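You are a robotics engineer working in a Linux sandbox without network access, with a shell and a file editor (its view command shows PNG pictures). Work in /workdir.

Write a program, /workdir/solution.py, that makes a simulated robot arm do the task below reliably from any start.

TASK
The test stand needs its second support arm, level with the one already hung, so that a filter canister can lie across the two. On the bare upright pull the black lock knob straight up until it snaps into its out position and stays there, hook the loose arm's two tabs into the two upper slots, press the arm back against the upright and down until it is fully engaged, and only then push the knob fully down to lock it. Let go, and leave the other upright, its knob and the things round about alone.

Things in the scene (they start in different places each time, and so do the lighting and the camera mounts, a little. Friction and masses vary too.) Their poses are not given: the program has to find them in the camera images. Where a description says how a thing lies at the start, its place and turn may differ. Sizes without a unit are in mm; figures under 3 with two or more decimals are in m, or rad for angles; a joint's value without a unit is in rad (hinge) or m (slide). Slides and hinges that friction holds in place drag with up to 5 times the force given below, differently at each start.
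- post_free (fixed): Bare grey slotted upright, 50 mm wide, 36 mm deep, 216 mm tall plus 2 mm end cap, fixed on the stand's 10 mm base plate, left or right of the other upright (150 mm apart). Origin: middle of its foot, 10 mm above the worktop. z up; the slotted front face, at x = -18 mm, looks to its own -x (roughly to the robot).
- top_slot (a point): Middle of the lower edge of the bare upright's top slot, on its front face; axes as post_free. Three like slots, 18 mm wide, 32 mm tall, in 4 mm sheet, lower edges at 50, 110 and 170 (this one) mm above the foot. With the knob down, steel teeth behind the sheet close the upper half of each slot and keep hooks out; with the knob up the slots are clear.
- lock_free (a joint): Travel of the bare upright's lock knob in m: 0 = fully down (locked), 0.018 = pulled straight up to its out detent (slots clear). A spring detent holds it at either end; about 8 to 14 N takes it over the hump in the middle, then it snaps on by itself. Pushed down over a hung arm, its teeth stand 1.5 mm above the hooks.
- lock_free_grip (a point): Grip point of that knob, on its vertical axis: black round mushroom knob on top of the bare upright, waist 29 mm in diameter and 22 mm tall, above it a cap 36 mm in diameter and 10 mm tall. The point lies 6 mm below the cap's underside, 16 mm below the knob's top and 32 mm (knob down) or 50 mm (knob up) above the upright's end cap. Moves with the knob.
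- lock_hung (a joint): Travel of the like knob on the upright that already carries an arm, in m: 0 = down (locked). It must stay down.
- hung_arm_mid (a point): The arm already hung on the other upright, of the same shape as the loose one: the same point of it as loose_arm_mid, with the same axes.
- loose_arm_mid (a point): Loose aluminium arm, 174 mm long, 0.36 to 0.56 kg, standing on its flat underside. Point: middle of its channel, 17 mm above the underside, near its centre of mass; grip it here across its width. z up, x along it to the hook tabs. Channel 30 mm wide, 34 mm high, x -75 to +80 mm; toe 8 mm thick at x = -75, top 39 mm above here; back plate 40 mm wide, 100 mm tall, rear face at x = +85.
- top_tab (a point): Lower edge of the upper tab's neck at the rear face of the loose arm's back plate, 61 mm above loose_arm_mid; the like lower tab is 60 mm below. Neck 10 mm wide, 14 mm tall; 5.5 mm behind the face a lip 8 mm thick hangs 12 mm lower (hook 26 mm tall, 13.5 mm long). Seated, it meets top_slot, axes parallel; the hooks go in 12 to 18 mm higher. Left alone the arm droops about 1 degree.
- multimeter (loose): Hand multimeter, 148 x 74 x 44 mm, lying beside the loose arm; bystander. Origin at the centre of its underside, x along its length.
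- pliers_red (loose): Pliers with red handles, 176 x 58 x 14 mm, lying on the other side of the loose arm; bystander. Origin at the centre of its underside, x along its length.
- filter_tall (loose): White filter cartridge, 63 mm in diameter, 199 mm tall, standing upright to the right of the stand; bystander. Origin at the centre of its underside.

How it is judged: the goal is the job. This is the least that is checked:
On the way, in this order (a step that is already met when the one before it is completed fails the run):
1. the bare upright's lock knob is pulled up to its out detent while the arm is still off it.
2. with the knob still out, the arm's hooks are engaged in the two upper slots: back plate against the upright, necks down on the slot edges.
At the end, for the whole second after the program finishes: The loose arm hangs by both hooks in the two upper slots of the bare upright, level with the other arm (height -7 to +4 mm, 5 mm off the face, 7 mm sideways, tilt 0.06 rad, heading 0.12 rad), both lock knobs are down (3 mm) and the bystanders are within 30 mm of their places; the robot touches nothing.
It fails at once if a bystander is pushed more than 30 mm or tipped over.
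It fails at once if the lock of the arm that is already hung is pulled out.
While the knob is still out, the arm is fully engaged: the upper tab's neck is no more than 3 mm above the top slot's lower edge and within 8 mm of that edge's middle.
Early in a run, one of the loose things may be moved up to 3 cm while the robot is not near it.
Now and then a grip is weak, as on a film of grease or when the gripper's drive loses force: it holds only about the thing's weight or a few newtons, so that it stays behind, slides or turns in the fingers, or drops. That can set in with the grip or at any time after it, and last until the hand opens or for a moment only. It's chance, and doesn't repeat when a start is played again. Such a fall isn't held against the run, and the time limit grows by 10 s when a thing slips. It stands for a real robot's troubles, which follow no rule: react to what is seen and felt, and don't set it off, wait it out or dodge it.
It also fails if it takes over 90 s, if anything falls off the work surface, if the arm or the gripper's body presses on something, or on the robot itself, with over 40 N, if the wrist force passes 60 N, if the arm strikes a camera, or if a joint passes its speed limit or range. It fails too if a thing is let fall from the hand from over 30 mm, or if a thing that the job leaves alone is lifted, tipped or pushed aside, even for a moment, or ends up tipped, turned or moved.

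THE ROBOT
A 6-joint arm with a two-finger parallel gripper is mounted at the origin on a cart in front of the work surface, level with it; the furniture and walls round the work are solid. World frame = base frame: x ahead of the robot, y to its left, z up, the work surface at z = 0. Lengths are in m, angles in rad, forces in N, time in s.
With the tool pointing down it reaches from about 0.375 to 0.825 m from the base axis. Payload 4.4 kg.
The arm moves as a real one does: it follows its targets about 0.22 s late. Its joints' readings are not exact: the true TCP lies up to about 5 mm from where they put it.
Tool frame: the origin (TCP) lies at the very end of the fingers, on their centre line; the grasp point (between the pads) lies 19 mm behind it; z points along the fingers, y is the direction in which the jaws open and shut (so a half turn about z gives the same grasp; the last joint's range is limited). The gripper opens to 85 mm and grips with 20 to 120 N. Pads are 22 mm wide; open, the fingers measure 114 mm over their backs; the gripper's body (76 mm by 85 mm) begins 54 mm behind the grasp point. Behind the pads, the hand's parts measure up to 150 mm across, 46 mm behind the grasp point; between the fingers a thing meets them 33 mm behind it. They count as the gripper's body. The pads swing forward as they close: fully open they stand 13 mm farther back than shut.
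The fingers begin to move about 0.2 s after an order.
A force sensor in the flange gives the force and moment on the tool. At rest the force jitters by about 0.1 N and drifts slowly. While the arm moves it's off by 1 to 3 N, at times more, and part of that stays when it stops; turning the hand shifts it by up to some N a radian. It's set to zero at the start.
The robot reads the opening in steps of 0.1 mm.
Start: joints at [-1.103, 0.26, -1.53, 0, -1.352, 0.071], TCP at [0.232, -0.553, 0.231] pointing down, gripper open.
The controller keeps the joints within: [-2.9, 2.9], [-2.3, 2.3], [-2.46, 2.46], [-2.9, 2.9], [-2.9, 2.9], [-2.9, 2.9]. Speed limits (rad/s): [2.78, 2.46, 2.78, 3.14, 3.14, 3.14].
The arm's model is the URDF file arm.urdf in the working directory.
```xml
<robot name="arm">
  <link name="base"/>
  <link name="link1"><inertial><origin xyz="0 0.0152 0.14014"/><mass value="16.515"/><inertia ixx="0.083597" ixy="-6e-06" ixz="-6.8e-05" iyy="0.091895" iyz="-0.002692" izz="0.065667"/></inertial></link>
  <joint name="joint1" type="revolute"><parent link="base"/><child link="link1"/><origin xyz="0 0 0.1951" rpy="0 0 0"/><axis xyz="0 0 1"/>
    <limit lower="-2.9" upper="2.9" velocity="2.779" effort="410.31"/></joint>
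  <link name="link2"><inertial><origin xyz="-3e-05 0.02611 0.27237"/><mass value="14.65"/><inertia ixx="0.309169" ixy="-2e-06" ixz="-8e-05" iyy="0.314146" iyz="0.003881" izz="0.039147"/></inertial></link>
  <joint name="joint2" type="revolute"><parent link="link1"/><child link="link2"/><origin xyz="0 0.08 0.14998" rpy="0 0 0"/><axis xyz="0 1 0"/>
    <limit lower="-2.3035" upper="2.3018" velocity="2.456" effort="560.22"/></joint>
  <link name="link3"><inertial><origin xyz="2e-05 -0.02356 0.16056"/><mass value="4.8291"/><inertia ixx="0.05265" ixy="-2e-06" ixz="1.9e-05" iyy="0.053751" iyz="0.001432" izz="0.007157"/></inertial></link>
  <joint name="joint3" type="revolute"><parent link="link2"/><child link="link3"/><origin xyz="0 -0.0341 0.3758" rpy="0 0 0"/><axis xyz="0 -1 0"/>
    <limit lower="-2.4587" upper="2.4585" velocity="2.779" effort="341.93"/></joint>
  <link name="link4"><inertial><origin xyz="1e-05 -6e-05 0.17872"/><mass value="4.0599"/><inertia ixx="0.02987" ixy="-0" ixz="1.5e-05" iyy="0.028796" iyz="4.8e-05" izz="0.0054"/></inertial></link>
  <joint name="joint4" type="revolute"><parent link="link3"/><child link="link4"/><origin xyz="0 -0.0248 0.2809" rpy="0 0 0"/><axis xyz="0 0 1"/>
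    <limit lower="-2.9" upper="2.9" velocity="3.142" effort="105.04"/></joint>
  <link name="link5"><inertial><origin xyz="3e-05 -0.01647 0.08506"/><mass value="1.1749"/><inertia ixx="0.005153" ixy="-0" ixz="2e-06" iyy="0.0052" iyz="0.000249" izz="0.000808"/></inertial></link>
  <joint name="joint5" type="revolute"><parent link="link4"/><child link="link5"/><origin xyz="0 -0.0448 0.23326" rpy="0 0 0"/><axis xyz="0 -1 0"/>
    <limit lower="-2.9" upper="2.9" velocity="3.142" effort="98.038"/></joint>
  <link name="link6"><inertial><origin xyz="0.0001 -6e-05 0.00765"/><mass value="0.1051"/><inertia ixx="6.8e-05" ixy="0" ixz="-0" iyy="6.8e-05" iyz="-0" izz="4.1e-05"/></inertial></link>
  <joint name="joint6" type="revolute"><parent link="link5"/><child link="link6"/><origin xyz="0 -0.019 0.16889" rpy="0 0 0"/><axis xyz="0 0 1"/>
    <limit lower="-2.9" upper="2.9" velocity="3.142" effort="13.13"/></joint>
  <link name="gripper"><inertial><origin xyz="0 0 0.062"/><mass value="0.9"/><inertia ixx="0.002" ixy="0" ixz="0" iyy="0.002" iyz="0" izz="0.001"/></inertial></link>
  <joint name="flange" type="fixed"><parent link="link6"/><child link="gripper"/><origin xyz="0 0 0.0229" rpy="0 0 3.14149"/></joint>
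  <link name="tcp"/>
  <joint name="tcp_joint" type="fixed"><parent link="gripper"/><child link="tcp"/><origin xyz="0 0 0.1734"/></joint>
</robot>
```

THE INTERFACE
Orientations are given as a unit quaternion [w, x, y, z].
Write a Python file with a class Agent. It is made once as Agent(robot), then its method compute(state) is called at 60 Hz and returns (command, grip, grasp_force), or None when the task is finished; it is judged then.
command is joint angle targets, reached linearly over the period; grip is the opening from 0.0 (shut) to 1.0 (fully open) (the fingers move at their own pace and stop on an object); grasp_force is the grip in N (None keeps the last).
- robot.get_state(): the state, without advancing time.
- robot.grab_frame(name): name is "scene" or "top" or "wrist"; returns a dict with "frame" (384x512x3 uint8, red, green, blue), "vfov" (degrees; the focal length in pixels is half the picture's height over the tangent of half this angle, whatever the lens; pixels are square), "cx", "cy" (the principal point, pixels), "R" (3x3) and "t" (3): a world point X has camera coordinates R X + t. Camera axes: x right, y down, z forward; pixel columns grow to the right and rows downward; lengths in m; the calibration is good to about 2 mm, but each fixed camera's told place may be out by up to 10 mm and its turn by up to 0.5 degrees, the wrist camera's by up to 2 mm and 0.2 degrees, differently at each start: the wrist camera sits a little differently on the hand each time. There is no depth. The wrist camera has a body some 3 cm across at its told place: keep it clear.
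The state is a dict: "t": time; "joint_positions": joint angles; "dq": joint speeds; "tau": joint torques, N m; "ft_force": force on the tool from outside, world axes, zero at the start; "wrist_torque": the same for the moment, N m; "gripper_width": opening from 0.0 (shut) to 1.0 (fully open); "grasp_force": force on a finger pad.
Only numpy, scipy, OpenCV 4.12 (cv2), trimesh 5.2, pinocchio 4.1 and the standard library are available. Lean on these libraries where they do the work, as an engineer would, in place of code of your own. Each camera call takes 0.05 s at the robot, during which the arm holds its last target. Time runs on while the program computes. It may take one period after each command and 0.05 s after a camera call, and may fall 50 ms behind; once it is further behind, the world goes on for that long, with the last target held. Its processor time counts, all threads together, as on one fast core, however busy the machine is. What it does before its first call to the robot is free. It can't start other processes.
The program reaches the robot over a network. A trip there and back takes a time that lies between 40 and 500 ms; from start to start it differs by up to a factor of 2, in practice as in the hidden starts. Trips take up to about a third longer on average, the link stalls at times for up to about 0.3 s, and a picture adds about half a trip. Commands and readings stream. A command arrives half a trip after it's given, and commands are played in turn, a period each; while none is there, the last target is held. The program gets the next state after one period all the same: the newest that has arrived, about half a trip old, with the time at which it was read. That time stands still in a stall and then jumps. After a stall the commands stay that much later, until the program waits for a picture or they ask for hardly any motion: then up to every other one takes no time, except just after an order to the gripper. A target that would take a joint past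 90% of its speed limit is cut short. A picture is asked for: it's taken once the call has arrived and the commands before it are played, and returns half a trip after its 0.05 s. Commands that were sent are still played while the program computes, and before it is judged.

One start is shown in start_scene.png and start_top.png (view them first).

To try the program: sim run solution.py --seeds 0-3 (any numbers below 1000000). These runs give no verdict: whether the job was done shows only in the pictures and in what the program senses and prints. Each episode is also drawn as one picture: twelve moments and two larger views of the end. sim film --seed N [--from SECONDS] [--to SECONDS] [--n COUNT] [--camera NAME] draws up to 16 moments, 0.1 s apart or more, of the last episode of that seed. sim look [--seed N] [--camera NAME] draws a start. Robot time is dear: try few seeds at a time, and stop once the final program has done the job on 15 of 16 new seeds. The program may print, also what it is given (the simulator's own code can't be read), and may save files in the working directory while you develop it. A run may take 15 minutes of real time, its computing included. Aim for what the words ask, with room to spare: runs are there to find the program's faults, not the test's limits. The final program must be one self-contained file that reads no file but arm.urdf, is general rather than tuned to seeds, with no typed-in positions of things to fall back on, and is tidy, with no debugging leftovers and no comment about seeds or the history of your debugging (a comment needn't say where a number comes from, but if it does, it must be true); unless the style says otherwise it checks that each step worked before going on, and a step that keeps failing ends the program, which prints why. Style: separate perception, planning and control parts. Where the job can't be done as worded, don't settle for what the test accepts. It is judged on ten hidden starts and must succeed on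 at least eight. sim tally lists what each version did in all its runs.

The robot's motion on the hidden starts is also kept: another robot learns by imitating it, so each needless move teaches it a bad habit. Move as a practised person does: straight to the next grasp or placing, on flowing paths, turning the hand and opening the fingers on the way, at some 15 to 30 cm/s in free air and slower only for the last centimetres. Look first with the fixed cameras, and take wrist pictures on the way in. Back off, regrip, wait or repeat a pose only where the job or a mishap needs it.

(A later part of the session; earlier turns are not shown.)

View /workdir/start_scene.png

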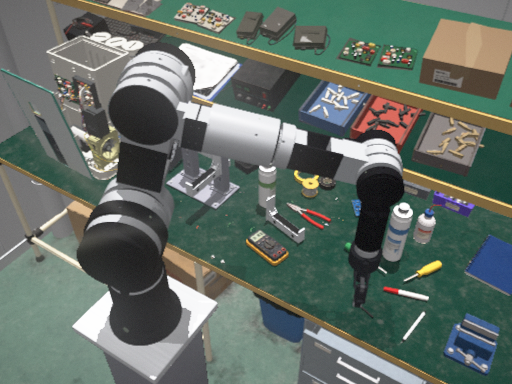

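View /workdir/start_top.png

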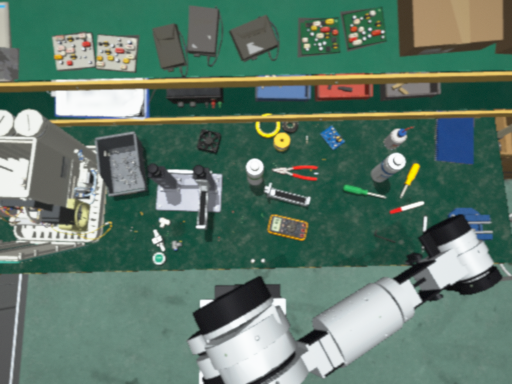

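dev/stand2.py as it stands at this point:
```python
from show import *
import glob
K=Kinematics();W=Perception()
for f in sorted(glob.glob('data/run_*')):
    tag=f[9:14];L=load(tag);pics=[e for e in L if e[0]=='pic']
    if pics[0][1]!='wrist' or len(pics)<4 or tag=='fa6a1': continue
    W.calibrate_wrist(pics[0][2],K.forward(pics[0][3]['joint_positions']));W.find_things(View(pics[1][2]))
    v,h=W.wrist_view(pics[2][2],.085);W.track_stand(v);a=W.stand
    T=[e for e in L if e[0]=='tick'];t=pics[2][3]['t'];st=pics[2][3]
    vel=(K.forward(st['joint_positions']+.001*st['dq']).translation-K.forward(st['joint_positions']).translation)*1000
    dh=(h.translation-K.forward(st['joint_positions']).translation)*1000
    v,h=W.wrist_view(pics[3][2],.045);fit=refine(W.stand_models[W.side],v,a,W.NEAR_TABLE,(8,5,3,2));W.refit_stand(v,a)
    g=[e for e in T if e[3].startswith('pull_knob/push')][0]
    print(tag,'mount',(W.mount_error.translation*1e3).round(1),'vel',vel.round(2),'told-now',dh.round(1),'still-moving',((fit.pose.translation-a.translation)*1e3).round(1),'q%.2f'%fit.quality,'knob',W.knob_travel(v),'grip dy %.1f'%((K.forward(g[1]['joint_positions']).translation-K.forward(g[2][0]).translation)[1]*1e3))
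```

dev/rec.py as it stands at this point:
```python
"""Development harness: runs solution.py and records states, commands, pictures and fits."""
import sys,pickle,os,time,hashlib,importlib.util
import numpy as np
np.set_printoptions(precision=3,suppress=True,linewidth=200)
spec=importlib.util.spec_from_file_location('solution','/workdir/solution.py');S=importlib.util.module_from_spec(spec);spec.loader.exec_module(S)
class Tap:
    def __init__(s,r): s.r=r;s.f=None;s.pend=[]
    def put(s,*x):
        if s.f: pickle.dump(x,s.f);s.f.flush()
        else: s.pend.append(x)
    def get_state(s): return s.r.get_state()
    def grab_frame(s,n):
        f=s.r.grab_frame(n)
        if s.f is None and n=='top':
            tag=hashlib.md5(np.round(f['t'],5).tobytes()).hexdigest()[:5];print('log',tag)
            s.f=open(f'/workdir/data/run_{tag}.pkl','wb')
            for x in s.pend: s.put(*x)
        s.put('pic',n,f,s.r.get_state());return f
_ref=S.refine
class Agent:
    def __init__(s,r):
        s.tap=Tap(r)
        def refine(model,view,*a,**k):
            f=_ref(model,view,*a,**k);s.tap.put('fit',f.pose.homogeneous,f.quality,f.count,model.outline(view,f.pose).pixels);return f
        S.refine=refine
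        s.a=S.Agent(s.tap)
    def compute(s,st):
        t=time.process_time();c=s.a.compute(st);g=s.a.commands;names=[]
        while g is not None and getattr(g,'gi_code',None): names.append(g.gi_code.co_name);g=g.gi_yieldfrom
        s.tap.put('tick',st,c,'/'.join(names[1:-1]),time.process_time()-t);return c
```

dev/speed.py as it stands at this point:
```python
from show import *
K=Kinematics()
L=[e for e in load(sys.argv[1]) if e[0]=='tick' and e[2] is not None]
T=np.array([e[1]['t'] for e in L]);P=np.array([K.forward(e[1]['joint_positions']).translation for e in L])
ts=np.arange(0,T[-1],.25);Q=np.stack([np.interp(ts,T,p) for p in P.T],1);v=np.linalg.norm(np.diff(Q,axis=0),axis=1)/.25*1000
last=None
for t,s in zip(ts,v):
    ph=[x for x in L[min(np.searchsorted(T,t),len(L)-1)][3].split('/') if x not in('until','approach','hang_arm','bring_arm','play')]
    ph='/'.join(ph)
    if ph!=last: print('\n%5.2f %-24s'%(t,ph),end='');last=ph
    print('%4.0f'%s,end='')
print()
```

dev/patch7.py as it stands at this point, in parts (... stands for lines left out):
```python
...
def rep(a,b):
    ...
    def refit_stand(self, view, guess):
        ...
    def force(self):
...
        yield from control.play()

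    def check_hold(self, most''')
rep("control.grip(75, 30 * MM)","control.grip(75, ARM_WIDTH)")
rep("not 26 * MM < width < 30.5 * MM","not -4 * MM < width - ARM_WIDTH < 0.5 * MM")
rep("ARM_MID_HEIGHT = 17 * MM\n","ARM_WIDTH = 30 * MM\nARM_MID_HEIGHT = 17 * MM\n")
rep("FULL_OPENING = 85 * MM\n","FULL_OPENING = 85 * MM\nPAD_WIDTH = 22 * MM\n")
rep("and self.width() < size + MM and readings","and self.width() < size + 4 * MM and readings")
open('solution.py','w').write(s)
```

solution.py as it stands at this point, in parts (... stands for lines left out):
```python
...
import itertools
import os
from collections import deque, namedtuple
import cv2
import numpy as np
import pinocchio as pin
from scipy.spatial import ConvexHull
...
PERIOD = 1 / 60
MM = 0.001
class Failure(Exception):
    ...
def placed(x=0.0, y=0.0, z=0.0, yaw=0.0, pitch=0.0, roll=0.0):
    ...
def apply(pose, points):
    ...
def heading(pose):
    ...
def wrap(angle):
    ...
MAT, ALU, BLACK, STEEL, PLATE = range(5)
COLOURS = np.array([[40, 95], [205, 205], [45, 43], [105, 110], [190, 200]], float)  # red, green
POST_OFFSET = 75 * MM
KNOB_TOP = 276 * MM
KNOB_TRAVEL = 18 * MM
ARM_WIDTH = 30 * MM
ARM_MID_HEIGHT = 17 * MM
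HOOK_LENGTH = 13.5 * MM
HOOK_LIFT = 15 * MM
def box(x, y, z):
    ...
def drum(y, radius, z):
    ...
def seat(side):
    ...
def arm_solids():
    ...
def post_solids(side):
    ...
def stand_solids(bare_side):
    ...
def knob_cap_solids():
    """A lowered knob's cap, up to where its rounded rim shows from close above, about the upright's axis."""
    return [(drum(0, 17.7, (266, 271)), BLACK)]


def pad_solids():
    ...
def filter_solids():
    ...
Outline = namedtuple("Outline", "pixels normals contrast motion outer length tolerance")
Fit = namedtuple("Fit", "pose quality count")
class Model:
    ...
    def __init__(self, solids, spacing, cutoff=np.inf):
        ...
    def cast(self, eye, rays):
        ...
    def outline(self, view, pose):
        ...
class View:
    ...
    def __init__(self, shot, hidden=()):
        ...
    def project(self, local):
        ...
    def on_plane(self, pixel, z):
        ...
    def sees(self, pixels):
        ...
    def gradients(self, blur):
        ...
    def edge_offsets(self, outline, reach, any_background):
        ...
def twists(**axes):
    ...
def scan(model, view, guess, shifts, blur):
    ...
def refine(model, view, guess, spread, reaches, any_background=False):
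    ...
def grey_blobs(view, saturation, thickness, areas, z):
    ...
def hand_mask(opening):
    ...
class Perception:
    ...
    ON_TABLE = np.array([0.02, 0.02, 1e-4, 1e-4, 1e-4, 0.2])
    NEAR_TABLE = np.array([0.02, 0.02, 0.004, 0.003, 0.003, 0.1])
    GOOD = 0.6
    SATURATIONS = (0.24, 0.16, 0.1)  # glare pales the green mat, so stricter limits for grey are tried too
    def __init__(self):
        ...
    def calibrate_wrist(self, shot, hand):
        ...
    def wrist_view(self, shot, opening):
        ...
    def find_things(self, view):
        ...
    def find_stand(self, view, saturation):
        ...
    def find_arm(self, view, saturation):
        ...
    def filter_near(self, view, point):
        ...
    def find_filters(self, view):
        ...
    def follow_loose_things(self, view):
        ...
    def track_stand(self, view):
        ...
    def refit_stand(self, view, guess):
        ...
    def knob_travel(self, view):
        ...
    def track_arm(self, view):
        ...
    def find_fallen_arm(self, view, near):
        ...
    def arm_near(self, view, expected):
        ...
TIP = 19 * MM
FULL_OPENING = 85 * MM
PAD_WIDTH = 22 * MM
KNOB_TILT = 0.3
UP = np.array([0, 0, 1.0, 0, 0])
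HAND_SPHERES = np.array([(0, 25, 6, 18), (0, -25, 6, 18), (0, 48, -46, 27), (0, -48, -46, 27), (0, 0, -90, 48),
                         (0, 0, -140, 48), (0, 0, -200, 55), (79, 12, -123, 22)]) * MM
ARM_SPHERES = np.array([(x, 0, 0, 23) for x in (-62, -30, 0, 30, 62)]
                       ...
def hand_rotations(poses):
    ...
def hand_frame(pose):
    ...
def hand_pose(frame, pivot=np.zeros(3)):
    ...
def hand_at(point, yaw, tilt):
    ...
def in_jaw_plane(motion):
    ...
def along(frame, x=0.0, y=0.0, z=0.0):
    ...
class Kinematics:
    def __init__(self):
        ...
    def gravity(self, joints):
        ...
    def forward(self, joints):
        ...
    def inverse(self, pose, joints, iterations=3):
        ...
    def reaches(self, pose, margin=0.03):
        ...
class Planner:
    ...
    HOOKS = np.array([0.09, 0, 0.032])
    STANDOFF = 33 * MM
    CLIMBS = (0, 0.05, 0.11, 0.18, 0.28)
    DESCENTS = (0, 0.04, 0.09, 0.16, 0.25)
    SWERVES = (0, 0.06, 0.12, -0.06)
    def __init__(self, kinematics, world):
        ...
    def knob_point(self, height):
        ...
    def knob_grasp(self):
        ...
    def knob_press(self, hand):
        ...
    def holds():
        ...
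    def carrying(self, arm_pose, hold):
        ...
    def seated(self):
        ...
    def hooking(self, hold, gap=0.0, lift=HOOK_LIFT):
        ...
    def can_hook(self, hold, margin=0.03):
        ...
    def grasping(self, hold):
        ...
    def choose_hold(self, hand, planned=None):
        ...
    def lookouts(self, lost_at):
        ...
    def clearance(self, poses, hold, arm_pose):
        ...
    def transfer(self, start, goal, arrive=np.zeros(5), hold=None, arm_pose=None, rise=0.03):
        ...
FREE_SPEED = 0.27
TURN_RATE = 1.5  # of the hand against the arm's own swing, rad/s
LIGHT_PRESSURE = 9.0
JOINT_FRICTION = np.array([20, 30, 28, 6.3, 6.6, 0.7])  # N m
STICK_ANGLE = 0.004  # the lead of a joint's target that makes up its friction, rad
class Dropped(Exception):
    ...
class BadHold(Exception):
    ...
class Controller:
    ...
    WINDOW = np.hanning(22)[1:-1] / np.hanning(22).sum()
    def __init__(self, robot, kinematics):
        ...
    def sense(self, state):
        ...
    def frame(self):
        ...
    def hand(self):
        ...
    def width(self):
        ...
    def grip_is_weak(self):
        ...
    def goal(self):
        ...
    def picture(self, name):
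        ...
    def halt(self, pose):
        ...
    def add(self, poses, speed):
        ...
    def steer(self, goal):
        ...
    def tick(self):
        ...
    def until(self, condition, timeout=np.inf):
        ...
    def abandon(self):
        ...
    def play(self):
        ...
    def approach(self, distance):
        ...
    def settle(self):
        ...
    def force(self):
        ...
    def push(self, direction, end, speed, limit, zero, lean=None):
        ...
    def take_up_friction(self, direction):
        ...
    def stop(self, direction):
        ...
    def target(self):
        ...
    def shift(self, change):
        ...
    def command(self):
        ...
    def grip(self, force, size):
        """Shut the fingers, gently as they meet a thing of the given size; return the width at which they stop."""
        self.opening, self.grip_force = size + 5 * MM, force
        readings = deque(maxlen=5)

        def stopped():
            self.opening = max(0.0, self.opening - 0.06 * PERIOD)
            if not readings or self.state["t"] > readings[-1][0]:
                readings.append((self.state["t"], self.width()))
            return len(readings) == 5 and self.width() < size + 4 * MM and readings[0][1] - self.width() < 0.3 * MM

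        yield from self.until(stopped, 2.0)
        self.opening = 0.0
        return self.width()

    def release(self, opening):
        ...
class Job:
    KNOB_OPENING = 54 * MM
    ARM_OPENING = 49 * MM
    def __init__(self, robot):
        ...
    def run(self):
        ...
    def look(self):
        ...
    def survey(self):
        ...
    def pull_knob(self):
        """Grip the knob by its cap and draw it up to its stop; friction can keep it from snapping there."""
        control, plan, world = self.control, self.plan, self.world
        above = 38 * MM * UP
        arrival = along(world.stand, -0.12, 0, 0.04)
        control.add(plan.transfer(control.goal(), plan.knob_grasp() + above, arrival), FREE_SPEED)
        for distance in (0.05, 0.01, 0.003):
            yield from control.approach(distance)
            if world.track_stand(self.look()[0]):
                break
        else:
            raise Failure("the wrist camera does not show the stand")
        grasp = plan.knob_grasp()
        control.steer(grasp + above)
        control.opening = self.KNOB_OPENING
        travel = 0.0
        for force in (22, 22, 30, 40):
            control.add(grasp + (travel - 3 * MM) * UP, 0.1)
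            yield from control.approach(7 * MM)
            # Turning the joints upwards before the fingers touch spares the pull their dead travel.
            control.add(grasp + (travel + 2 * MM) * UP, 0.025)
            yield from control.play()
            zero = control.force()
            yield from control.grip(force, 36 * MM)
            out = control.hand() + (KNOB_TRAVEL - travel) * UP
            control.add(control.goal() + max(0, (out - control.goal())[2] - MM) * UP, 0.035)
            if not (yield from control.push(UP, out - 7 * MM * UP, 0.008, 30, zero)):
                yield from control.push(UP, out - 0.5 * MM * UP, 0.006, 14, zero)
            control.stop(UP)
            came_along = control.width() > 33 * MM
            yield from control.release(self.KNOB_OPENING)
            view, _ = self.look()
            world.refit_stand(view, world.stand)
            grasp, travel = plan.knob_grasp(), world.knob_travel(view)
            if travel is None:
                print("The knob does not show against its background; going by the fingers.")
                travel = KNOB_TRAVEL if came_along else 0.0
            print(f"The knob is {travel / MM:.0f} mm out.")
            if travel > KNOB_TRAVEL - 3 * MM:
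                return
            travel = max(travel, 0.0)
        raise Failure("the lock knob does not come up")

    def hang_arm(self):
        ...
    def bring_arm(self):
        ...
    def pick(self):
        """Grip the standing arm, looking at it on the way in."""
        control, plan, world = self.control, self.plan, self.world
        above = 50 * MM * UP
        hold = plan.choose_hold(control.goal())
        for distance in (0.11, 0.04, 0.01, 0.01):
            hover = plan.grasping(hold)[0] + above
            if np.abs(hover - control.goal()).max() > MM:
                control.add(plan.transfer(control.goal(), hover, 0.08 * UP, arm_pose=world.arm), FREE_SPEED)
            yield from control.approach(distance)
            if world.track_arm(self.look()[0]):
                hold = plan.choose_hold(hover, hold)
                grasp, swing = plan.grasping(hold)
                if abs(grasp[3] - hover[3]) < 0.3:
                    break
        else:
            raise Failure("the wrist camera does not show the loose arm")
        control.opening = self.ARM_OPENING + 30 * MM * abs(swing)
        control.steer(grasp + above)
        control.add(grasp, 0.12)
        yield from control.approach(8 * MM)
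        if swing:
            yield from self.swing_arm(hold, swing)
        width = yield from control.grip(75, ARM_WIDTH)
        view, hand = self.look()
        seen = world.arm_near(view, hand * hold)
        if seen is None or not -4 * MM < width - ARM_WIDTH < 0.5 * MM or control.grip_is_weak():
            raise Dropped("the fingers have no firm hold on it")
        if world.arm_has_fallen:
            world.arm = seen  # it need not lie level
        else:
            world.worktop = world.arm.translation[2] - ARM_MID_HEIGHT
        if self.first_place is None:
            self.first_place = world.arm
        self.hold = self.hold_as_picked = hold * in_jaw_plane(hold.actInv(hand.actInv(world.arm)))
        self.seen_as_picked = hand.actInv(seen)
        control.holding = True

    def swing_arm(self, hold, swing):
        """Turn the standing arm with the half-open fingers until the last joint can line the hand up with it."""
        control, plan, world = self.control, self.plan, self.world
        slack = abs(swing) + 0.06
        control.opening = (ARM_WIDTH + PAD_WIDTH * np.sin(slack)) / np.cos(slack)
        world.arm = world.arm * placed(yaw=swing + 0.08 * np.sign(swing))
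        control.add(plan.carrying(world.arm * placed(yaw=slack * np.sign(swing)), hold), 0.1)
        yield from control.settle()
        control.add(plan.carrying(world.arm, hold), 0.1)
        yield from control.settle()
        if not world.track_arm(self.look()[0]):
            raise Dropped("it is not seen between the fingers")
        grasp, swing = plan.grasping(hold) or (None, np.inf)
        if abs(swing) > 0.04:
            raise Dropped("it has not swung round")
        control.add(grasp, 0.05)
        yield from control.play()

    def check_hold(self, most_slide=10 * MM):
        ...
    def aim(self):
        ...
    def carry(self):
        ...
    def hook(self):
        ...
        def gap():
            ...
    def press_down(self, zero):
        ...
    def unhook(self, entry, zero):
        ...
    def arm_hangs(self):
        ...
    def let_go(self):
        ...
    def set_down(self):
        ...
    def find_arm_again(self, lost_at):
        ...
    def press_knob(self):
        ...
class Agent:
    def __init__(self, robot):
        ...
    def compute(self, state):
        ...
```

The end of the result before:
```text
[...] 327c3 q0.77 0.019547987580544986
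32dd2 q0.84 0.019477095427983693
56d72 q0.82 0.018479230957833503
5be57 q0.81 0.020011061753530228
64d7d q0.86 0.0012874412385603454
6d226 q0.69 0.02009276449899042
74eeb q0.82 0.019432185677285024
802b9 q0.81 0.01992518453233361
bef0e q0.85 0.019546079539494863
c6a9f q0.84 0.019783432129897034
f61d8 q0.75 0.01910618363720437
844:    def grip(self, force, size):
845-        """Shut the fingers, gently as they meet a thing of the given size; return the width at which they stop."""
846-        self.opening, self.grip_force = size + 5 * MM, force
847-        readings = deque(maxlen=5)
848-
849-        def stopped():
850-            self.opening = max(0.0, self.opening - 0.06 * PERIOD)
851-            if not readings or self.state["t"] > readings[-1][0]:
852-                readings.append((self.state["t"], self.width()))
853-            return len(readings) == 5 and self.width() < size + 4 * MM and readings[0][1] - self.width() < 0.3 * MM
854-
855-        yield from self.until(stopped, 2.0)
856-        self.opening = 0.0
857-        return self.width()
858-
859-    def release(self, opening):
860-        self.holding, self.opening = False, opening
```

```bash
cd /workdir && python - <<'E'
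s=open('solution.py').read()
def rep(a,b):
    global s
    assert s.count(a)==1,(s.count(a),a)
    s=s.replace(a,b)
rep("self.width() < size + 4 * MM and","self.width() < size + MM and")
rep("= size + 5 * MM, force","= min(self.opening, size + 5 * MM), force")
rep("(266, 271)","(266, 272.4)")
rep("""        if not world.track_arm(self.look()[0]):
            raise Dropped("it is not seen between the fingers")
        grasp, swing = plan.grasping(hold) or (None, np.inf)
        if abs(swing) > 0.04:
            raise Dropped("it has not swung round")
        control.add(grasp, 0.05)
""","""        if not world.track_arm(self.look()[0]) or not plan.kinematics.reaches(plan.carrying(world.arm, hold)):
            raise Dropped("it has not swung round between the fingers")
        control.add(plan.carrying(world.arm, hold), 0.05)
""")
open('solution.py','w').write(s)
E
python dev/stand2.py | awk '{printf "%s %.1f | ", $1,$(NF-3)*1000}'; python dev/plan.py | awk '{printf "%s %s %s; ", $1,$2,$3}'; sim run dev/rec.py --seeds 102,107,100,46
```

```text
01d6f 18.5 | 0cbeb 18.5 | 27082 17.8 | 327c3 18.2 | 32dd2 18.1 | 56d72 17.2 | 5be57 18.6 | 64d7d -0.1 | 6d226 18.7 | 74eeb 18.0 | 802b9 18.5 | bef0e 18.3 | c6a9f 18.4 | f61d8 17.8 | 000_10 B 0.00; 001_10 B 0.00; 002_10 B 0.00; 003_10 B 0.00; 004_10 A 0.00; 005_10 B 0.00; 006_10 A 0.00; 007_10 B 0.00; 008_10 B 0.00; 009_11 B 0.00; 010_11 A 0.00; 011_11 B 0.00; 012_11 B 0.00; 013_11 B 0.00; 014_11 B 0.00; 015_11 A 0.00; x01d6f B 0.00; x0a7c7 A 0.00; x0bcf7 B 0.00; x0e334 B 0.00; x10077 A 0.00; x22c09 A 0.00; x284ca B 0.00; x2b2d1 B 0.00; x30a84 B 0.00; x32dd2 B 0.24; x407be B 0.00; x41115 A 0.00; x464bf A 0.00; x46835 B 0.00; x470fb A 0.00; x4de51 B 0.00; x6082d B 0.00; x60a1d B 0.00; x62580 B 0.00; x6a5fc A 0.00; x6aa2d A 0.00; x74eeb B 0.00; x7d258 B 0.00; x892f6 A 0.00; x9a887 A 0.00; x9c21d B 0.00; xa667b B 0.00; xa6caf B 0.00; xaaca5 B 0.00; xb0201 B 0.00; xb45ff B 0.00; xbef0e B -0.39; xbf37f B 0.00; xcc60a B 0.00; xcce13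 B 0.00; xcfef4 B 0.00; xdac9e B 0.00; xe3fca B 0.00; xedbfb B 0.00; xfa1c7 B -0.21; seed 102: ran (26.27 s, 0.36 s of it while the program computed)
  peaks (forces smoothed over 0.04 s; joint_speed as a share of its limit): {'wrist_N': 37.54, 'joint_speed': 0.66}
  printed:
    log 32dd2
    The knob is 18 mm out.
    Pressed the arm down to -0.2 mm from its seat; a stop was felt.
    Pushed the knob to +0.2 mm from fully down; a stop was felt.
    Done: the arm is hung and locked.
seed 107: ran (26.32 s, 0.31 s of it while the program computed)
  peaks (forces smoothed over 0.04 s; joint_speed as a share of its limit): {'wrist_N': 36.34, 'joint_speed': 0.64}
  printed:
    log bef0e
    The knob is 18 mm out.
    Pressed the arm down to -0.4 mm from its seat; a stop was felt.
    Pushed the knob to +0.9 mm from fully down; a stop was felt.
    Done: the arm is hung and locked.
seed 100: ran (27.34 s, 0.47 s of it while the program computed)
  peaks (forces smoothed over 0.04 s; joint_speed as a share of its limit): {'wrist_N': 33.12, 'joint_speed': 0.28}
  printed:
    log 01d6f
    The knob is 18 mm out.
    Pressed the arm down to -1.5 mm from its seat; a stop was felt.
    Pushed the knob to -0.1 mm from fully down; a stop was felt.
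    Done: the arm is hung and locked.
seed 46: ran (27.23 s, 0.4 s of it while the program computed)
  peaks (forces smoothed over 0.04 s; joint_speed as a share of its limit): {'wrist_N': 31.8, 'joint_speed': 0.69}
  printed:
    log fa1c7
    The knob is 18 mm out.
    Pressed the arm down to -1.1 mm from its seat; a stop was felt.
    Pushed the knob to +0.5 mm from fully down; a stop was felt.
    Done: the arm is hung and locked.
seed 46 drawn, picture: /workdir/pics/film_111_46.png
seed 100 drawn, picture: /workdir/pics/film_111_100.png
seed 102 drawn, picture: /workdir/pics/film_111_102.png
seed 107 drawn, picture: /workdir/pics/film_111_107.png
4 run
```

```bash
cd /workdir && python dev/show.py fa1c7 | cut -c1-170 | grep -A16 "PIC 5"; python dev/show.py bef0e 10.4 13.3 8 | cut -c1-170 | grep -A42 "PIC 5"; python dev/speed.py 01d6f
```

View /workdir/pics/m.png

```text
  PIC 5 wrist 10.7583
     fit [ 0.529 -0.27   0.016] [-0.001  0.001  2.585] 0.91 226
10.62 hang_arm/bring_arm/pick/approach/until [ 0.525 -0.2    0.159  2.067  0.267] [ -6.8 -52.3 -48.4] F [ 2.5 -2.4 -0.7] M [-0.16 -0.07 -0.03] w 54.0 g 0 cpu 61
11.73 hang_arm/bring_arm/pick/swing_arm/settle/until [ 0.526 -0.266  0.032  2.375  0.267] [-1.8  0.6 -7.6] F [ 4.  -1.5 -0.6] M [-0.14 -0.13 -0.03] w 55.3 g 0 cpu 0
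  PIC 6 wrist 13.7333
     fit [ 0.527 -0.269  0.018] [-0.002  0.001  2.264] 0.92 169
13.60 hang_arm/bring_arm/pick/swing_arm/play/until [ 0.523 -0.265  0.025  2.285  0.268] [ 0.6  0.5 -0.2] F [ 3.7 -2.3 -0.2] M [-0.13 -0.1  -0.03] w 37.2 g 0 cpu 41
13.79 hang_arm/bring_arm/pick/grip/until [ 0.524 -0.265  0.025  2.292  0.269] [0.1 0.2 0.3] F [ 3.8 -2.1 -0.6] M [-0.12 -0.11 -0.02] w 37.2 g 0 cpu 0
  PIC 7 wrist 14.3583
     fit [ 0.527 -0.269  0.018] [ 0.003 -0.002  2.269] 0.93 144
14.22 hang_arm/bring_arm/carry/until [ 0.524 -0.265  0.025  2.28   0.269] [-1.1  1.6  2.2] F [ 3.7 -2.8  2.1] M [ 0.01 -0.09  0.06] w 28.9 g 73 cpu 56
  PIC 8 wrist 15.0
     fit [ 0.525 -0.265  0.041] [ 0.002 -0.008  2.252] 0.92 145
14.88 hang_arm/bring_arm/carry/approach/until [ 0.522 -0.261  0.042  2.265  0.274] [-0.9  9.6 38.2] F [ 3.1 -1.2 -5.3] M [-0.33 -0.27 -0.01] w 28.9 g 74 cpu 36
  PIC 9 wrist 17.125
     fit [0.481 0.052 0.133] [ 0.005 -0.     0.113] 0.85 144
17.00 hang_arm/bring_arm/hook/until [0.485 0.043 0.139 0.157 0.266] [12.2 41.7  2.4] F [-0.5 -3.9 -6.7] M [-0.04  0.44 -0.05] w 28.9 g 74 cpu 53
  PIC 5 wrist 9.5917
     fit [ 0.436 -0.314  0.016] [-0.001  0.001  2.573] 0.92 292
9.47 hang_arm/bring_arm/pick/approach/until [ 0.459 -0.271  0.167  1.879  0.269] [-24.  -37.2 -53.5] F [-3.2  6.8  1.8] M [-0.27 -0.15  0.21] w 54.0 g 0 cpu 92
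10.46 hang_arm/bring_arm/pick/approach/until [ 0.431 -0.31   0.039  2.209  0.271] [  1.1   1.2 -14.7] F [-5.6  5.4  0.7] M [-0.18 -0.21  0.2 ] w 59.8 g 0 cpu 0
10.54 hang_arm/bring_arm/pick/swing_arm/settle/until [ 0.431 -0.309  0.032  2.211  0.272] [ 1.   0.7 -7.2] F [-5.4  5.2  0.8] M [-0.21 -0.21  0.21] w 59.8 g 0 cpu 2
10.59 hang_arm/bring_arm/pick/swing_arm/settle/until [ 0.431 -0.309  0.029  2.212  0.273] [ 1.1  0.3 -4. ] F [-4.9  5.5  0.7] M [-0.19 -0.22  0.23] w 59.8 g 0 cpu 0
10.72 hang_arm/bring_arm/pick/swing_arm/settle/until [ 0.431 -0.308  0.025  2.213  0.272] [ 1.3  0.1 -0.5] F [-4.3  5.5  1.7] M [-0.21 -0.23  0.24] w 59.8 g 0 cpu 0
10.86 hang_arm/bring_arm/pick/swing_arm/settle/until [ 0.432 -0.309  0.025  2.201  0.269] [ 1.8  1.1 -0.1] F [-4.6  5.8  2.5] M [-0.19 -0.24  0.24] w 51.6 g 0 cpu 0
10.98 hang_arm/bring_arm/pick/swing_arm/settle/until [ 0.433 -0.307  0.023  2.136  0.27 ] [ 1.7 -0.8  1.8] F [-3.7  6.7  5.6] M [-0.08 -0.08  0.29] w 42.7 g 2 cpu 1
11.12 hang_arm/bring_arm/pick/swing_arm/settle/until [ 0.433 -0.304  0.021  1.996  0.274] [ 2.1 -2.8  3.5] F [-8.5 17.4 21.1] M [2.89 0.62 0.51] w 42.7 g 10 cpu 0
11.26 hang_arm/bring_arm/pick/swing_arm/settle/until [ 0.433 -0.304  0.021  1.842  0.274] [ 2.  -3.2  3.2] F [-5.7 11.7  4.6] M [1.09 0.2  0.31] w 42.7 g 4 cpu 0
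11.39 hang_arm/bring_arm/pick/swing_arm/settle/until [ 0.434 -0.306  0.023  1.765  0.269] [ 1.4 -1.6  1.9] F [-3.9  6.9 -0.1] M [-0.3  -0.04  0.21] w 42.7 g 1 cpu 0
11.53 hang_arm/bring_arm/pick/swing_arm/settle/until [ 0.435 -0.306  0.023  1.734  0.27 ] [ 0.2 -1.5  1.4] F [-3.9  6.9  0.6] M [-0.29 -0.07  0.16] w 42.7 g 1 cpu 0
11.67 hang_arm/bring_arm/pick/swing_arm/settle/until [ 0.435 -0.306  0.023  1.721  0.271] [ 0.1 -0.9  1.4] F [-3.2  7.6  0.5] M [-0.22 -0.12  0.16] w 42.7 g 1 cpu 0
11.80 hang_arm/bring_arm/pick/swing_arm/settle/until [ 0.435 -0.307  0.024  1.716  0.271] [-0.1 -0.6  1. ] F [-3.1  7.8  0.6] M [-0.22 -0.14  0.18] w 42.7 g 0 cpu 0
11.93 hang_arm/bring_arm/pick/swing_arm/settle/until [ 0.435 -0.307  0.024  1.717  0.27 ] [-1.3 -0.7  0.4] F [-3.8  7.2  1.1] M [-0.25 -0.09  0.14] w 42.7 g 0 cpu 0
12.06 hang_arm/bring_arm/pick/swing_arm/settle/until [ 0.434 -0.308  0.024  1.766  0.269] [-1.4 -0.5  0.3] F [-3.4  6.4 -0.4] M [-0.3  -0.31  0.08] w 42.7 g 1 cpu 0
12.19 hang_arm/bring_arm/pick/swing_arm/settle/until [ 0.431 -0.309  0.026  1.893  0.266] [ 1.1  0.3 -1.2] F [-4.5  6.8  0.6] M [-0.22 -0.06  0.2 ] w 42.6 g 0 cpu 0
12.32 hang_arm/bring_arm/pick/swing_arm/settle/until [ 0.432 -0.309  0.026  2.015  0.264] [ 0.2  0.6 -1. ] F [-4.1  6.7  0.5] M [-0.22 -0.16  0.19] w 42.6 g 0 cpu 0
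12.46 hang_arm/bring_arm/pick/swing_arm/settle/until [ 0.432 -0.308  0.024  2.087  0.267] [ 0.9 -0.2  0.5] F [-4.4  5.2  0.9] M [-0.19 -0.16  0.16] w 42.6 g 0 cpu 0
12.59 hang_arm/bring_arm/pick/swing_arm/settle/until [ 0.431 -0.308  0.025  2.115  0.268] [ 1.5  0.2 -0.1] F [-4.9  6.2  0.8] M [-0.21 -0.18  0.21] w 42.6 g 0 cpu 0
  PIC 6 wrist 12.8167
     fit [ 0.437 -0.312  0.016] [-0.002 -0.002  2.091] 0.83 194
12.70 hang_arm/bring_arm/pick/swing_arm/play/until [ 0.432 -0.309  0.025  2.124  0.267] [ 0.2  0.6 -0.8] F [-4.5  5.7  1.2] M [-0.2  -0.18  0.2 ] w 42.6 g 0 cpu 44
12.85 hang_arm/bring_arm/pick/swing_arm/play/until [ 0.433 -0.309  0.025  2.13   0.268] [-0.2  0.4 -0.4] F [-4.1  5.4  1.1] M [-0.2  -0.17  0.2 ] w 42.6 g 0 cpu 0
12.87 hang_arm/bring_arm/pick/grip/until [ 0.433 -0.309  0.025  2.13   0.269] [-0.1  0.3 -0.3] F [-4.5  5.4  1. ] M [-0.19 -0.18  0.22] w 42.6 g 0 cpu 0
12.99 hang_arm/bring_arm/pick/grip/until [ 0.432 -0.308  0.024  2.132  0.27 ] [0.5 0.9 0.4] F [-4.8  5.7  0.9] M [-0.21 -0.16  0.21] w 42.6 g 0 cpu 0
13.12 hang_arm/bring_arm/pick/grip/until [ 0.432 -0.308  0.024  2.132  0.27 ] [0.8 1.7 0.6] F [-4.6  5.8  1.1] M [-0.22 -0.18  0.21] w 42.6 g 0 cpu 0
13.25 hang_arm/bring_arm/pick/grip/until [ 0.432 -0.308  0.025  2.117  0.27 ] [0.9 1.8 0.4] F [-2.8  0.  38.1] M [ 0.66 -0.07  0.17] w 29.1 g 72 cpu 0
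  PIC 7 wrist 13.45
     fit [ 0.435 -0.313  0.016] [ 0.005 -0.006  2.101] 0.87 154
13.32 hang_arm/bring_arm/carry/until [ 0.432 -0.308  0.025  2.113  0.27 ] [0.8 1.8 0.4] F [-5.6  6.6 29.6] M [1.3  0.42 0.54] w 29.1 g 71 cpu 27
  PIC 8 wrist 14.1667
     fit [ 0.436 -0.308  0.045] [ 0.002 -0.015  2.064] 0.86 154
14.02 hang_arm/bring_arm/carry/approach/until [ 0.431 -0.304  0.041  2.092  0.281] [ 3.2 13.8 42.2] F [-5.2  5.8 -4.8] M [-0.43 -0.27  0.22] w 28.9 g 74 cpu 15
  PIC 9 wrist 15.9833
     fit [ 0.465 -0.067  0.135] [ 0.002 -0.012  0.204] 0.78 154
15.85 hang_arm/bring_arm/hook/until [ 0.467 -0.076  0.142  0.274  0.276] [16.3 38.3 -1.3] F [ 1.8  6.2 -4.1] M [-0.2   0.47 -0.13] w 28.9 g 74 cpu 55
16.89 hang_arm/bring_arm/hook/push [ 0.504 -0.032  0.142  0.111  0.273] [4.3 0.6 0. ] F [ 1.8  5.3 -3.7] M [-0.09  0.45 -0.16] w 28.9 g 74 cpu 0
18.43 hang_arm/bring_arm/hook/press_down/push [ 0.524 -0.03   0.142  0.112  0.274] [-0.1  0.3 -0.8] F [-8.3  2.9 -2.6] M [-0.36  1.79 -0.12] w 28.9 g 74 cpu 4
19.57 hang_arm/bring_arm/hook/press_down [ 0.524 -0.03   0.129  0.116  0.273] [-5.4  1.6 -7.5] F [-8.5  4.5 -1.5] M [-0.22  1.79  0.03] w 28.9 g 74 cpu 0
19.79 hang_arm/bring_arm/hook/press_down/push [ 0.524 -0.03   0.128  0.116  0.273] [-5.4  1.7 -6.1] F [-8.3  4.3 -1.5] M [-0.22  1.77  0.03] w 28.9 g 74 cpu 1
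20.41 hang_arm/let_go/release/until [ 0.524 -0.03   0.126  0.116  0.273] [-5.5  1.7 -2.5] F [-14.1   3.1   7.8] M [-0.34  2.12  0.08] w 28.9 g 75 cpu 0

 0.00 pull_knob                  0   0   1 120 266 269 270 270 269 202 238 261 267 266 268 267 247 147  41  36  77  91  21
 5.75 pull_knob/grip             1   8
 6.25 pull_knob/push             0   4  21  23  16   6   5
 8.00 pull_knob/release          3
 8.25 pick                       6   2  11 122 243 259 267 269 270 270 264 279 226  91  64  84  64 145
12.75 pick/grip                 31  11
13.25 carry                      1  10 106 159 117 259 270 267 261 270 264 258 256 179
16.75 hook                      75  22  31  28
17.75 hook/push                 14  12  13  17  13   9   5
19.50 hook/press_down/push       2   4  19  19   8   5   5   3
21.50 let_go/release             1   5
22.00 let_go                    17  56 215
22.75 press_knob               213 155 249 112  53
24.00 press_knob/push           45  36  11   5   5
25.25 press_knob                 1  29
```

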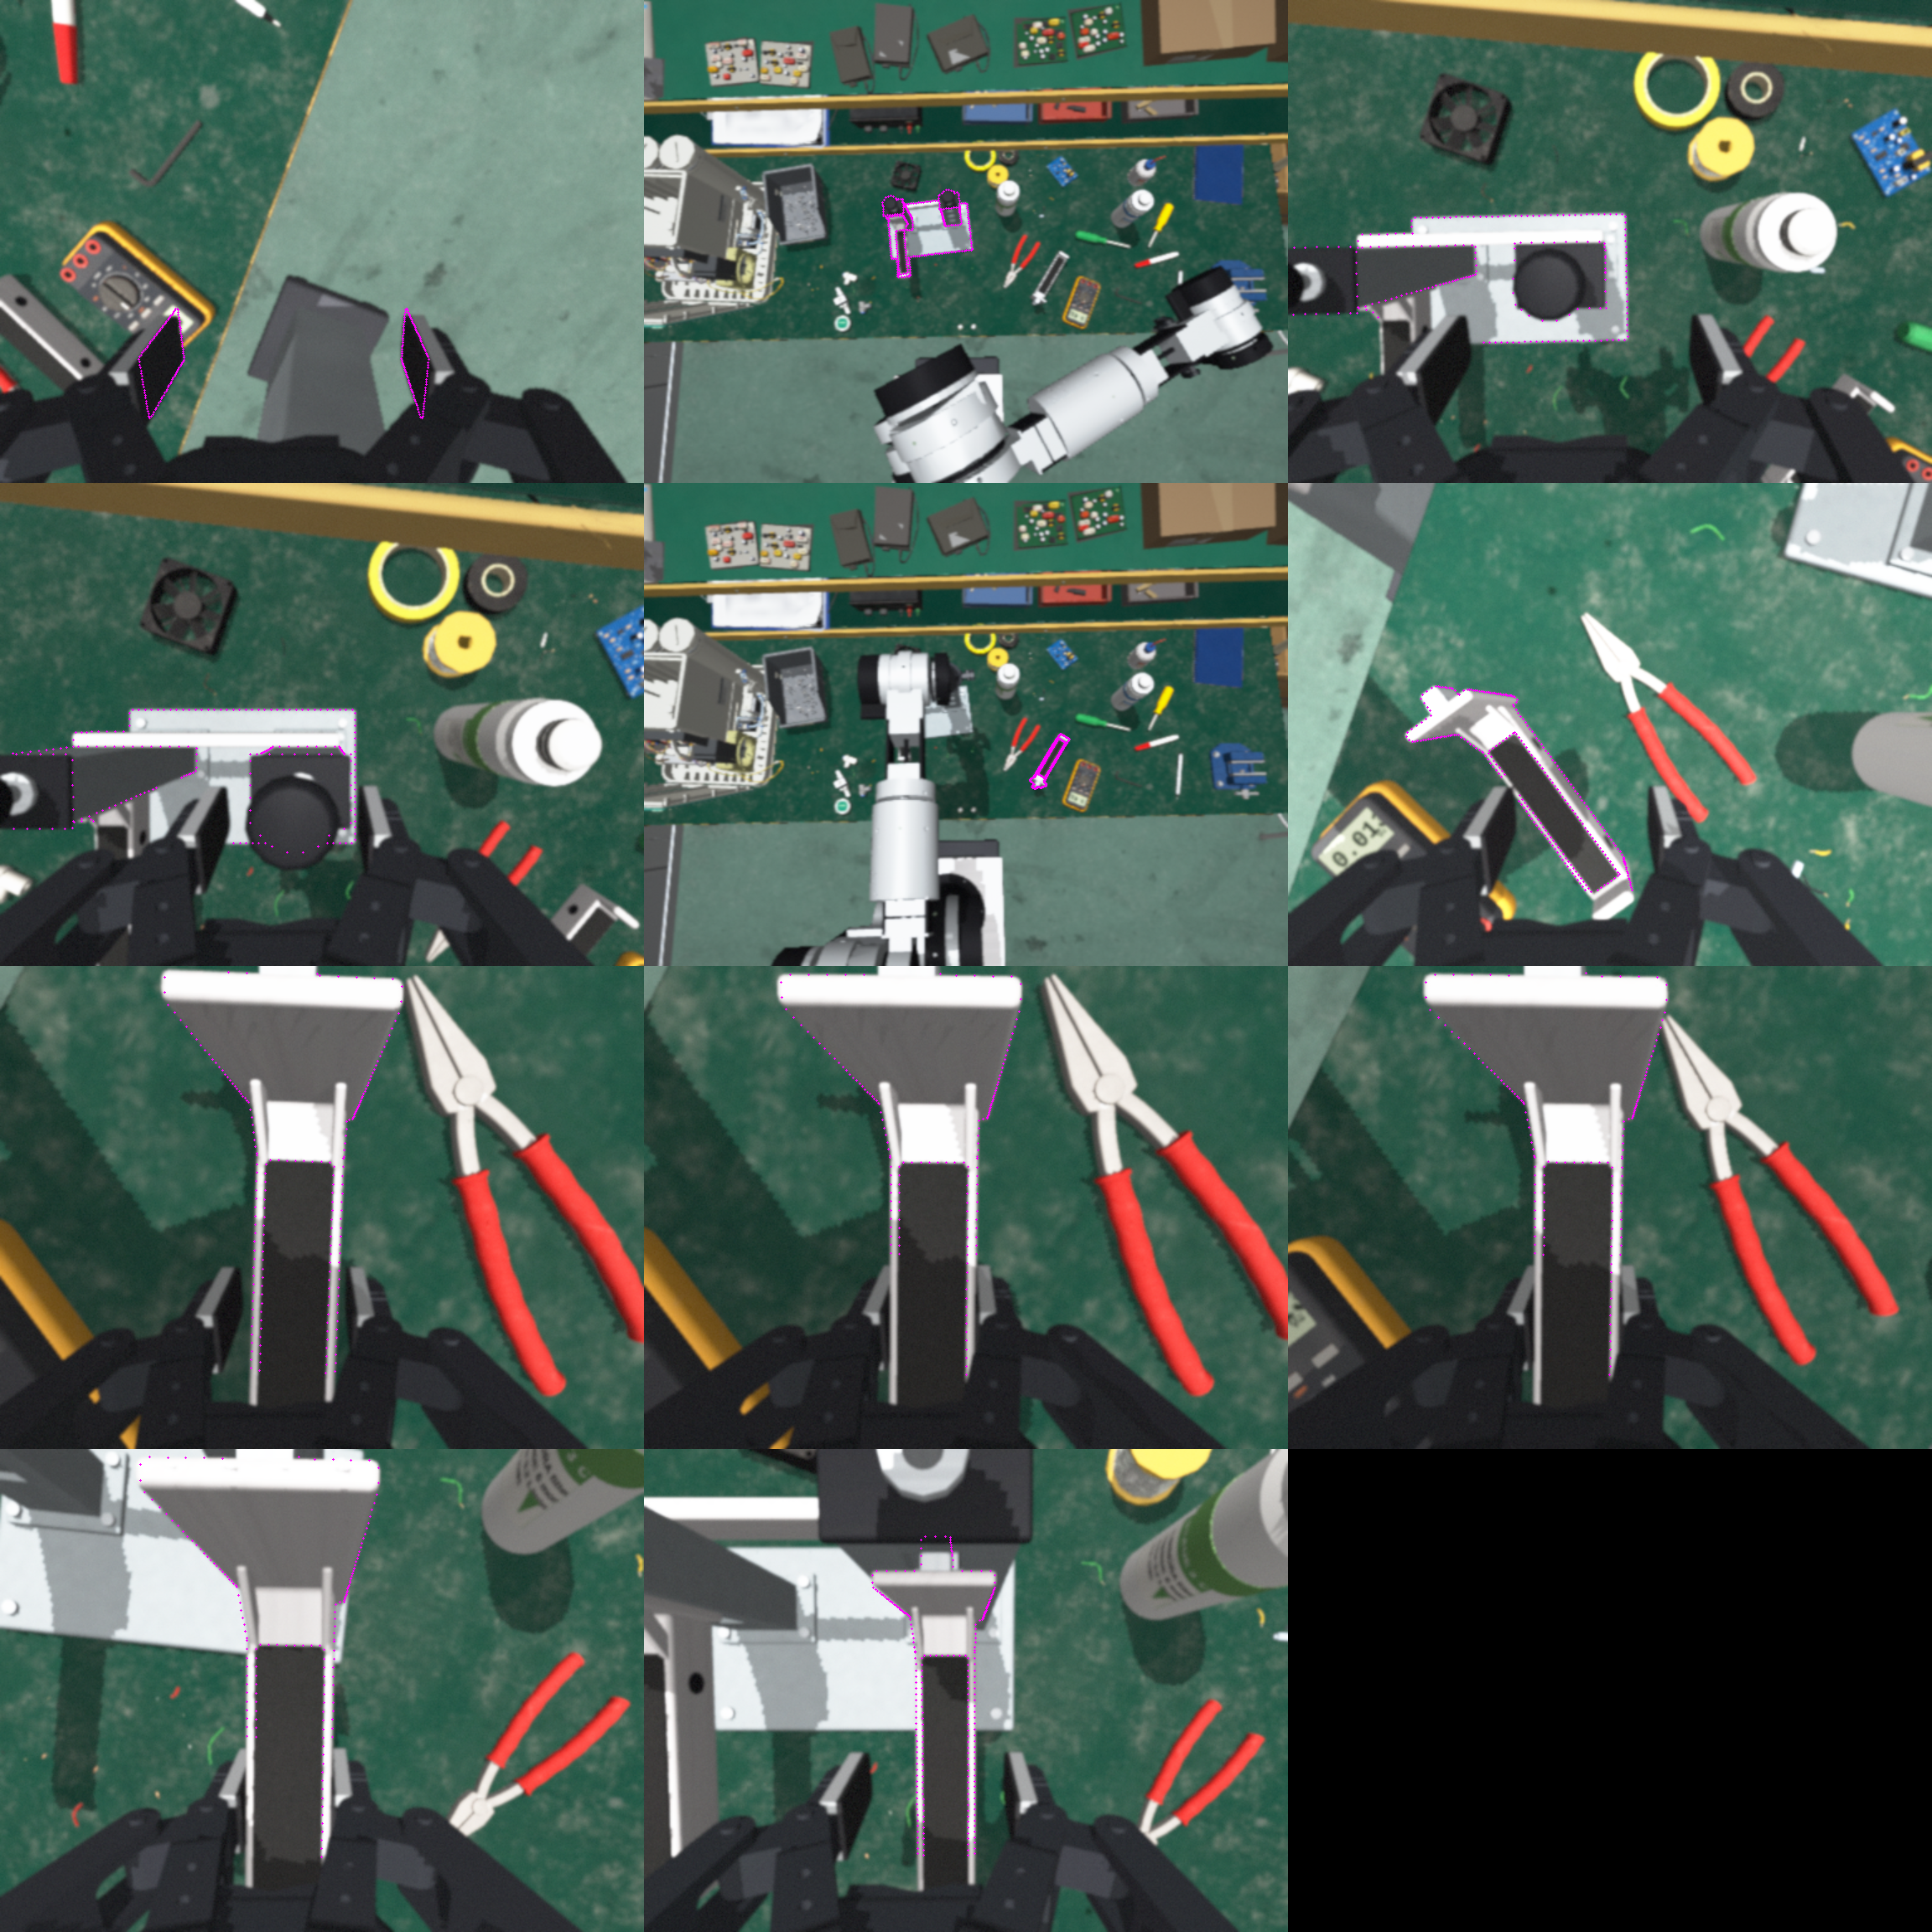

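```bash
cd /workdir && python - <<'E'
s=open('solution.py').read()
def rep(a,b):
    global s
    assert s.count(a)==1,(s.count(a),a)
    s=s.replace(a,b)
rep("""        control.add(grasp, 0.12)
        yield from control.approach(8 * MM)
        if swing:
            yield from self.swing_arm(hold, swing)
""","""        if swing:
            yield from self.swing_arm(hold, swing)
        control.add(plan.carrying(world.arm, hold), 0.12)
        yield from control.play()
        yield from control.approach(8 * MM)
""")
rep("""        slack = abs(swing) + 0.06
""","""        slack, raised = abs(swing) + 0.06, 5 * MM * UP
        control.add(plan.carrying(world.arm * placed(yaw=swing), hold) + raised, 0.12)
        yield from control.approach(8 * MM)
""")
rep("placed(yaw=slack * np.sign(swing)), hold), 0.1)","placed(yaw=slack * np.sign(swing)), hold) + raised, 0.1)")
rep("control.add(plan.carrying(world.arm, hold), 0.1)","control.add(plan.carrying(world.arm, hold) + raised, 0.1)")
rep("""        control.add(plan.carrying(world.arm, hold), 0.05)
        yield from control.play()
""","")
rep("""        yield from control.play()
        yield from control.approach(8 * MM)
""","""        yield from control.approach((3 if swing else 8) * MM)
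""")
open('solution.py','w').write(s)
E
awk 'length>120{print FNR": "$0}' solution.py; sed -n '/    def pick/,/    def check_hold/p' solution.py; sim run solution.py --seeds 107,200-206 | grep -v drawn
```

```text
    def pick(self):
        """Grip the standing arm, looking at it on the way in."""
        control, plan, world = self.control, self.plan, self.world
        above = 50 * MM * UP
        hold = plan.choose_hold(control.goal())
        for distance in (0.11, 0.04, 0.01, 0.01):
            hover = plan.grasping(hold)[0] + above
            if np.abs(hover - control.goal()).max() > MM:
                control.add(plan.transfer(control.goal(), hover, 0.08 * UP, arm_pose=world.arm), FREE_SPEED)
            yield from control.approach(distance)
            if world.track_arm(self.look()[0]):
                hold = plan.choose_hold(hover, hold)
                grasp, swing = plan.grasping(hold)
                if abs(grasp[3] - hover[3]) < 0.3:
                    break
        else:
            raise Failure("the wrist camera does not show the loose arm")
        control.opening = self.ARM_OPENING + 30 * MM * abs(swing)
        control.steer(grasp + above)
        if swing:
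            yield from self.swing_arm(hold, swing)
        control.add(plan.carrying(world.arm, hold), 0.12)
        yield from control.approach((3 if swing else 8) * MM)
        width = yield from control.grip(75, ARM_WIDTH)
        view, hand = self.look()
        seen = world.arm_near(view, hand * hold)
        if seen is None or not -4 * MM < width - ARM_WIDTH < 0.5 * MM or control.grip_is_weak():
            raise Dropped("the fingers have no firm hold on it")
        if world.arm_has_fallen:
            world.arm = seen  # it need not lie level
        else:
            world.worktop = world.arm.translation[2] - ARM_MID_HEIGHT
        if self.first_place is None:
            self.first_place = world.arm
        self.hold = self.hold_as_picked = hold * in_jaw_plane(hold.actInv(hand.actInv(world.arm)))
        self.seen_as_picked = hand.actInv(seen)
        control.holding = True

    def swing_arm(self, hold, swing):
        """Turn the standing arm with the half-open fingers until the last joint can line the hand up with it."""
        control, plan, world = self.control, self.plan, self.world
        slack, raised = abs(swing) + 0.06, 5 * MM * UP
        control.add(plan.carrying(world.arm * placed(yaw=swing), hold) + raised, 0.12)
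        yield from control.approach(8 * MM)
        control.opening = (ARM_WIDTH + PAD_WIDTH * np.sin(slack)) / np.cos(slack)
        world.arm = world.arm * placed(yaw=swing + 0.08 * np.sign(swing))
        control.add(plan.carrying(world.arm * placed(yaw=slack * np.sign(swing)), hold) + raised, 0.1)
        yield from control.settle()
        control.add(plan.carrying(world.arm, hold) + raised, 0.1)
        yield from control.settle()
        if not world.track_arm(self.look()[0]) or not plan.kinematics.reaches(plan.carrying(world.arm, hold)):
            raise Dropped("it has not swung round between the fingers")

    def check_hold(self, most_slide=10 * MM):
seed 107: ran (26.84 s, 0.32 s of it while the program computed)
  peaks (forces smoothed over 0.04 s; joint_speed as a share of its limit): {'wrist_N': 35.84, 'joint_speed': 0.64}
  printed:
    The knob is 18 mm out.
    Pressed the arm down to -0.1 mm from its seat; a stop was felt.
    Pushed the knob to +0.7 mm from fully down; a stop was felt.
    Done: the arm is hung and locked.
seed 200: ran (27.04 s, 0.37 s of it while the program computed)
  peaks (forces smoothed over 0.04 s; joint_speed as a share of its limit): {'wrist_N': 33.53, 'joint_speed': 0.44}
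  printed:
    The knob is 19 mm out.
    Pressed the arm down to -0.9 mm from its seat; a stop was felt.
    Pushed the knob to +0.9 mm from fully down; a stop was felt.
    Done: the arm is hung and locked.
seed 201: ran (25.83 s, 0.35 s of it while the program computed)
  peaks (forces smoothed over 0.04 s; joint_speed as a share of its limit): {'wrist_N': 35.89, 'joint_speed': 0.36}
  printed:
    The knob is 19 mm out.
    Pressed the arm down to -1.1 mm from its seat; a stop was felt.
    Pushed the knob to +0.5 mm from fully down; a stop was felt.
    Done: the arm is hung and locked.
seed 202: ran (25.65 s, 0.31 s of it while the program computed)
  peaks (forces smoothed over 0.04 s; joint_speed as a share of its limit): {'wrist_N': 30.58, 'joint_speed': 0.68}
  printed:
    The knob is 18 mm out.
    Pressed the arm down to -1.1 mm from its seat; a stop was felt.
    Pushed the knob to +0.3 mm from fully down; a stop was felt.
    Done: the arm is hung and locked.
seed 203: ran (27.19 s, 0.17 s of it while the program computed)
  peaks (forces smoothed over 0.04 s; joint_speed as a share of its limit): {'wrist_N': 28.76, 'joint_speed': 0.4}
  printed:
    The knob is 17 mm out.
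    Pressed the arm down to -1.1 mm from its seat; a stop was felt.
    Pushed the knob to +0.5 mm from fully down; a stop was felt.
    Done: the arm is hung and locked.
seed 204: ran (27.75 s, 0.28 s of it while the program computed)
  peaks (forces smoothed over 0.04 s; joint_speed as a share of its limit): {'wrist_N': 36.42, 'joint_speed': 0.44}
  printed:
    The knob is 17 mm out.
    Pressed the arm down to -1.5 mm from its seat; a stop was felt.
    Pushed the knob to +0.6 mm from fully down; a stop was felt.
    Done: the arm is hung and locked.
seed 205: ran (26.5 s, 0.17 s of it while the program computed)
  peaks (forces smoothed over 0.04 s; joint_speed as a share of its limit): {'wrist_N': 25.22, 'joint_speed': 0.25}
  printed:
    The knob is 18 mm out.
    Pressed the arm down to -0.1 mm from its seat; a stop was felt.
    Pushed the knob to +0.3 mm from fully down; a stop was felt.
    Done: the arm is hung and locked.
seed 206: ran (23.57 s, 0.23 s of it while the program computed)
  peaks (forces smoothed over 0.04 s; joint_speed as a share of its limit): {'wrist_N': 28.45, 'joint_speed': 0.25}
  printed:
    The knob is 18 mm out.
    Pressed the arm down to -0.6 mm from its seat; a stop was felt.
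    Pushed the knob to -0.0 mm from fully down; a stop was felt.
    Done: the arm is hung and locked.
8 run
```

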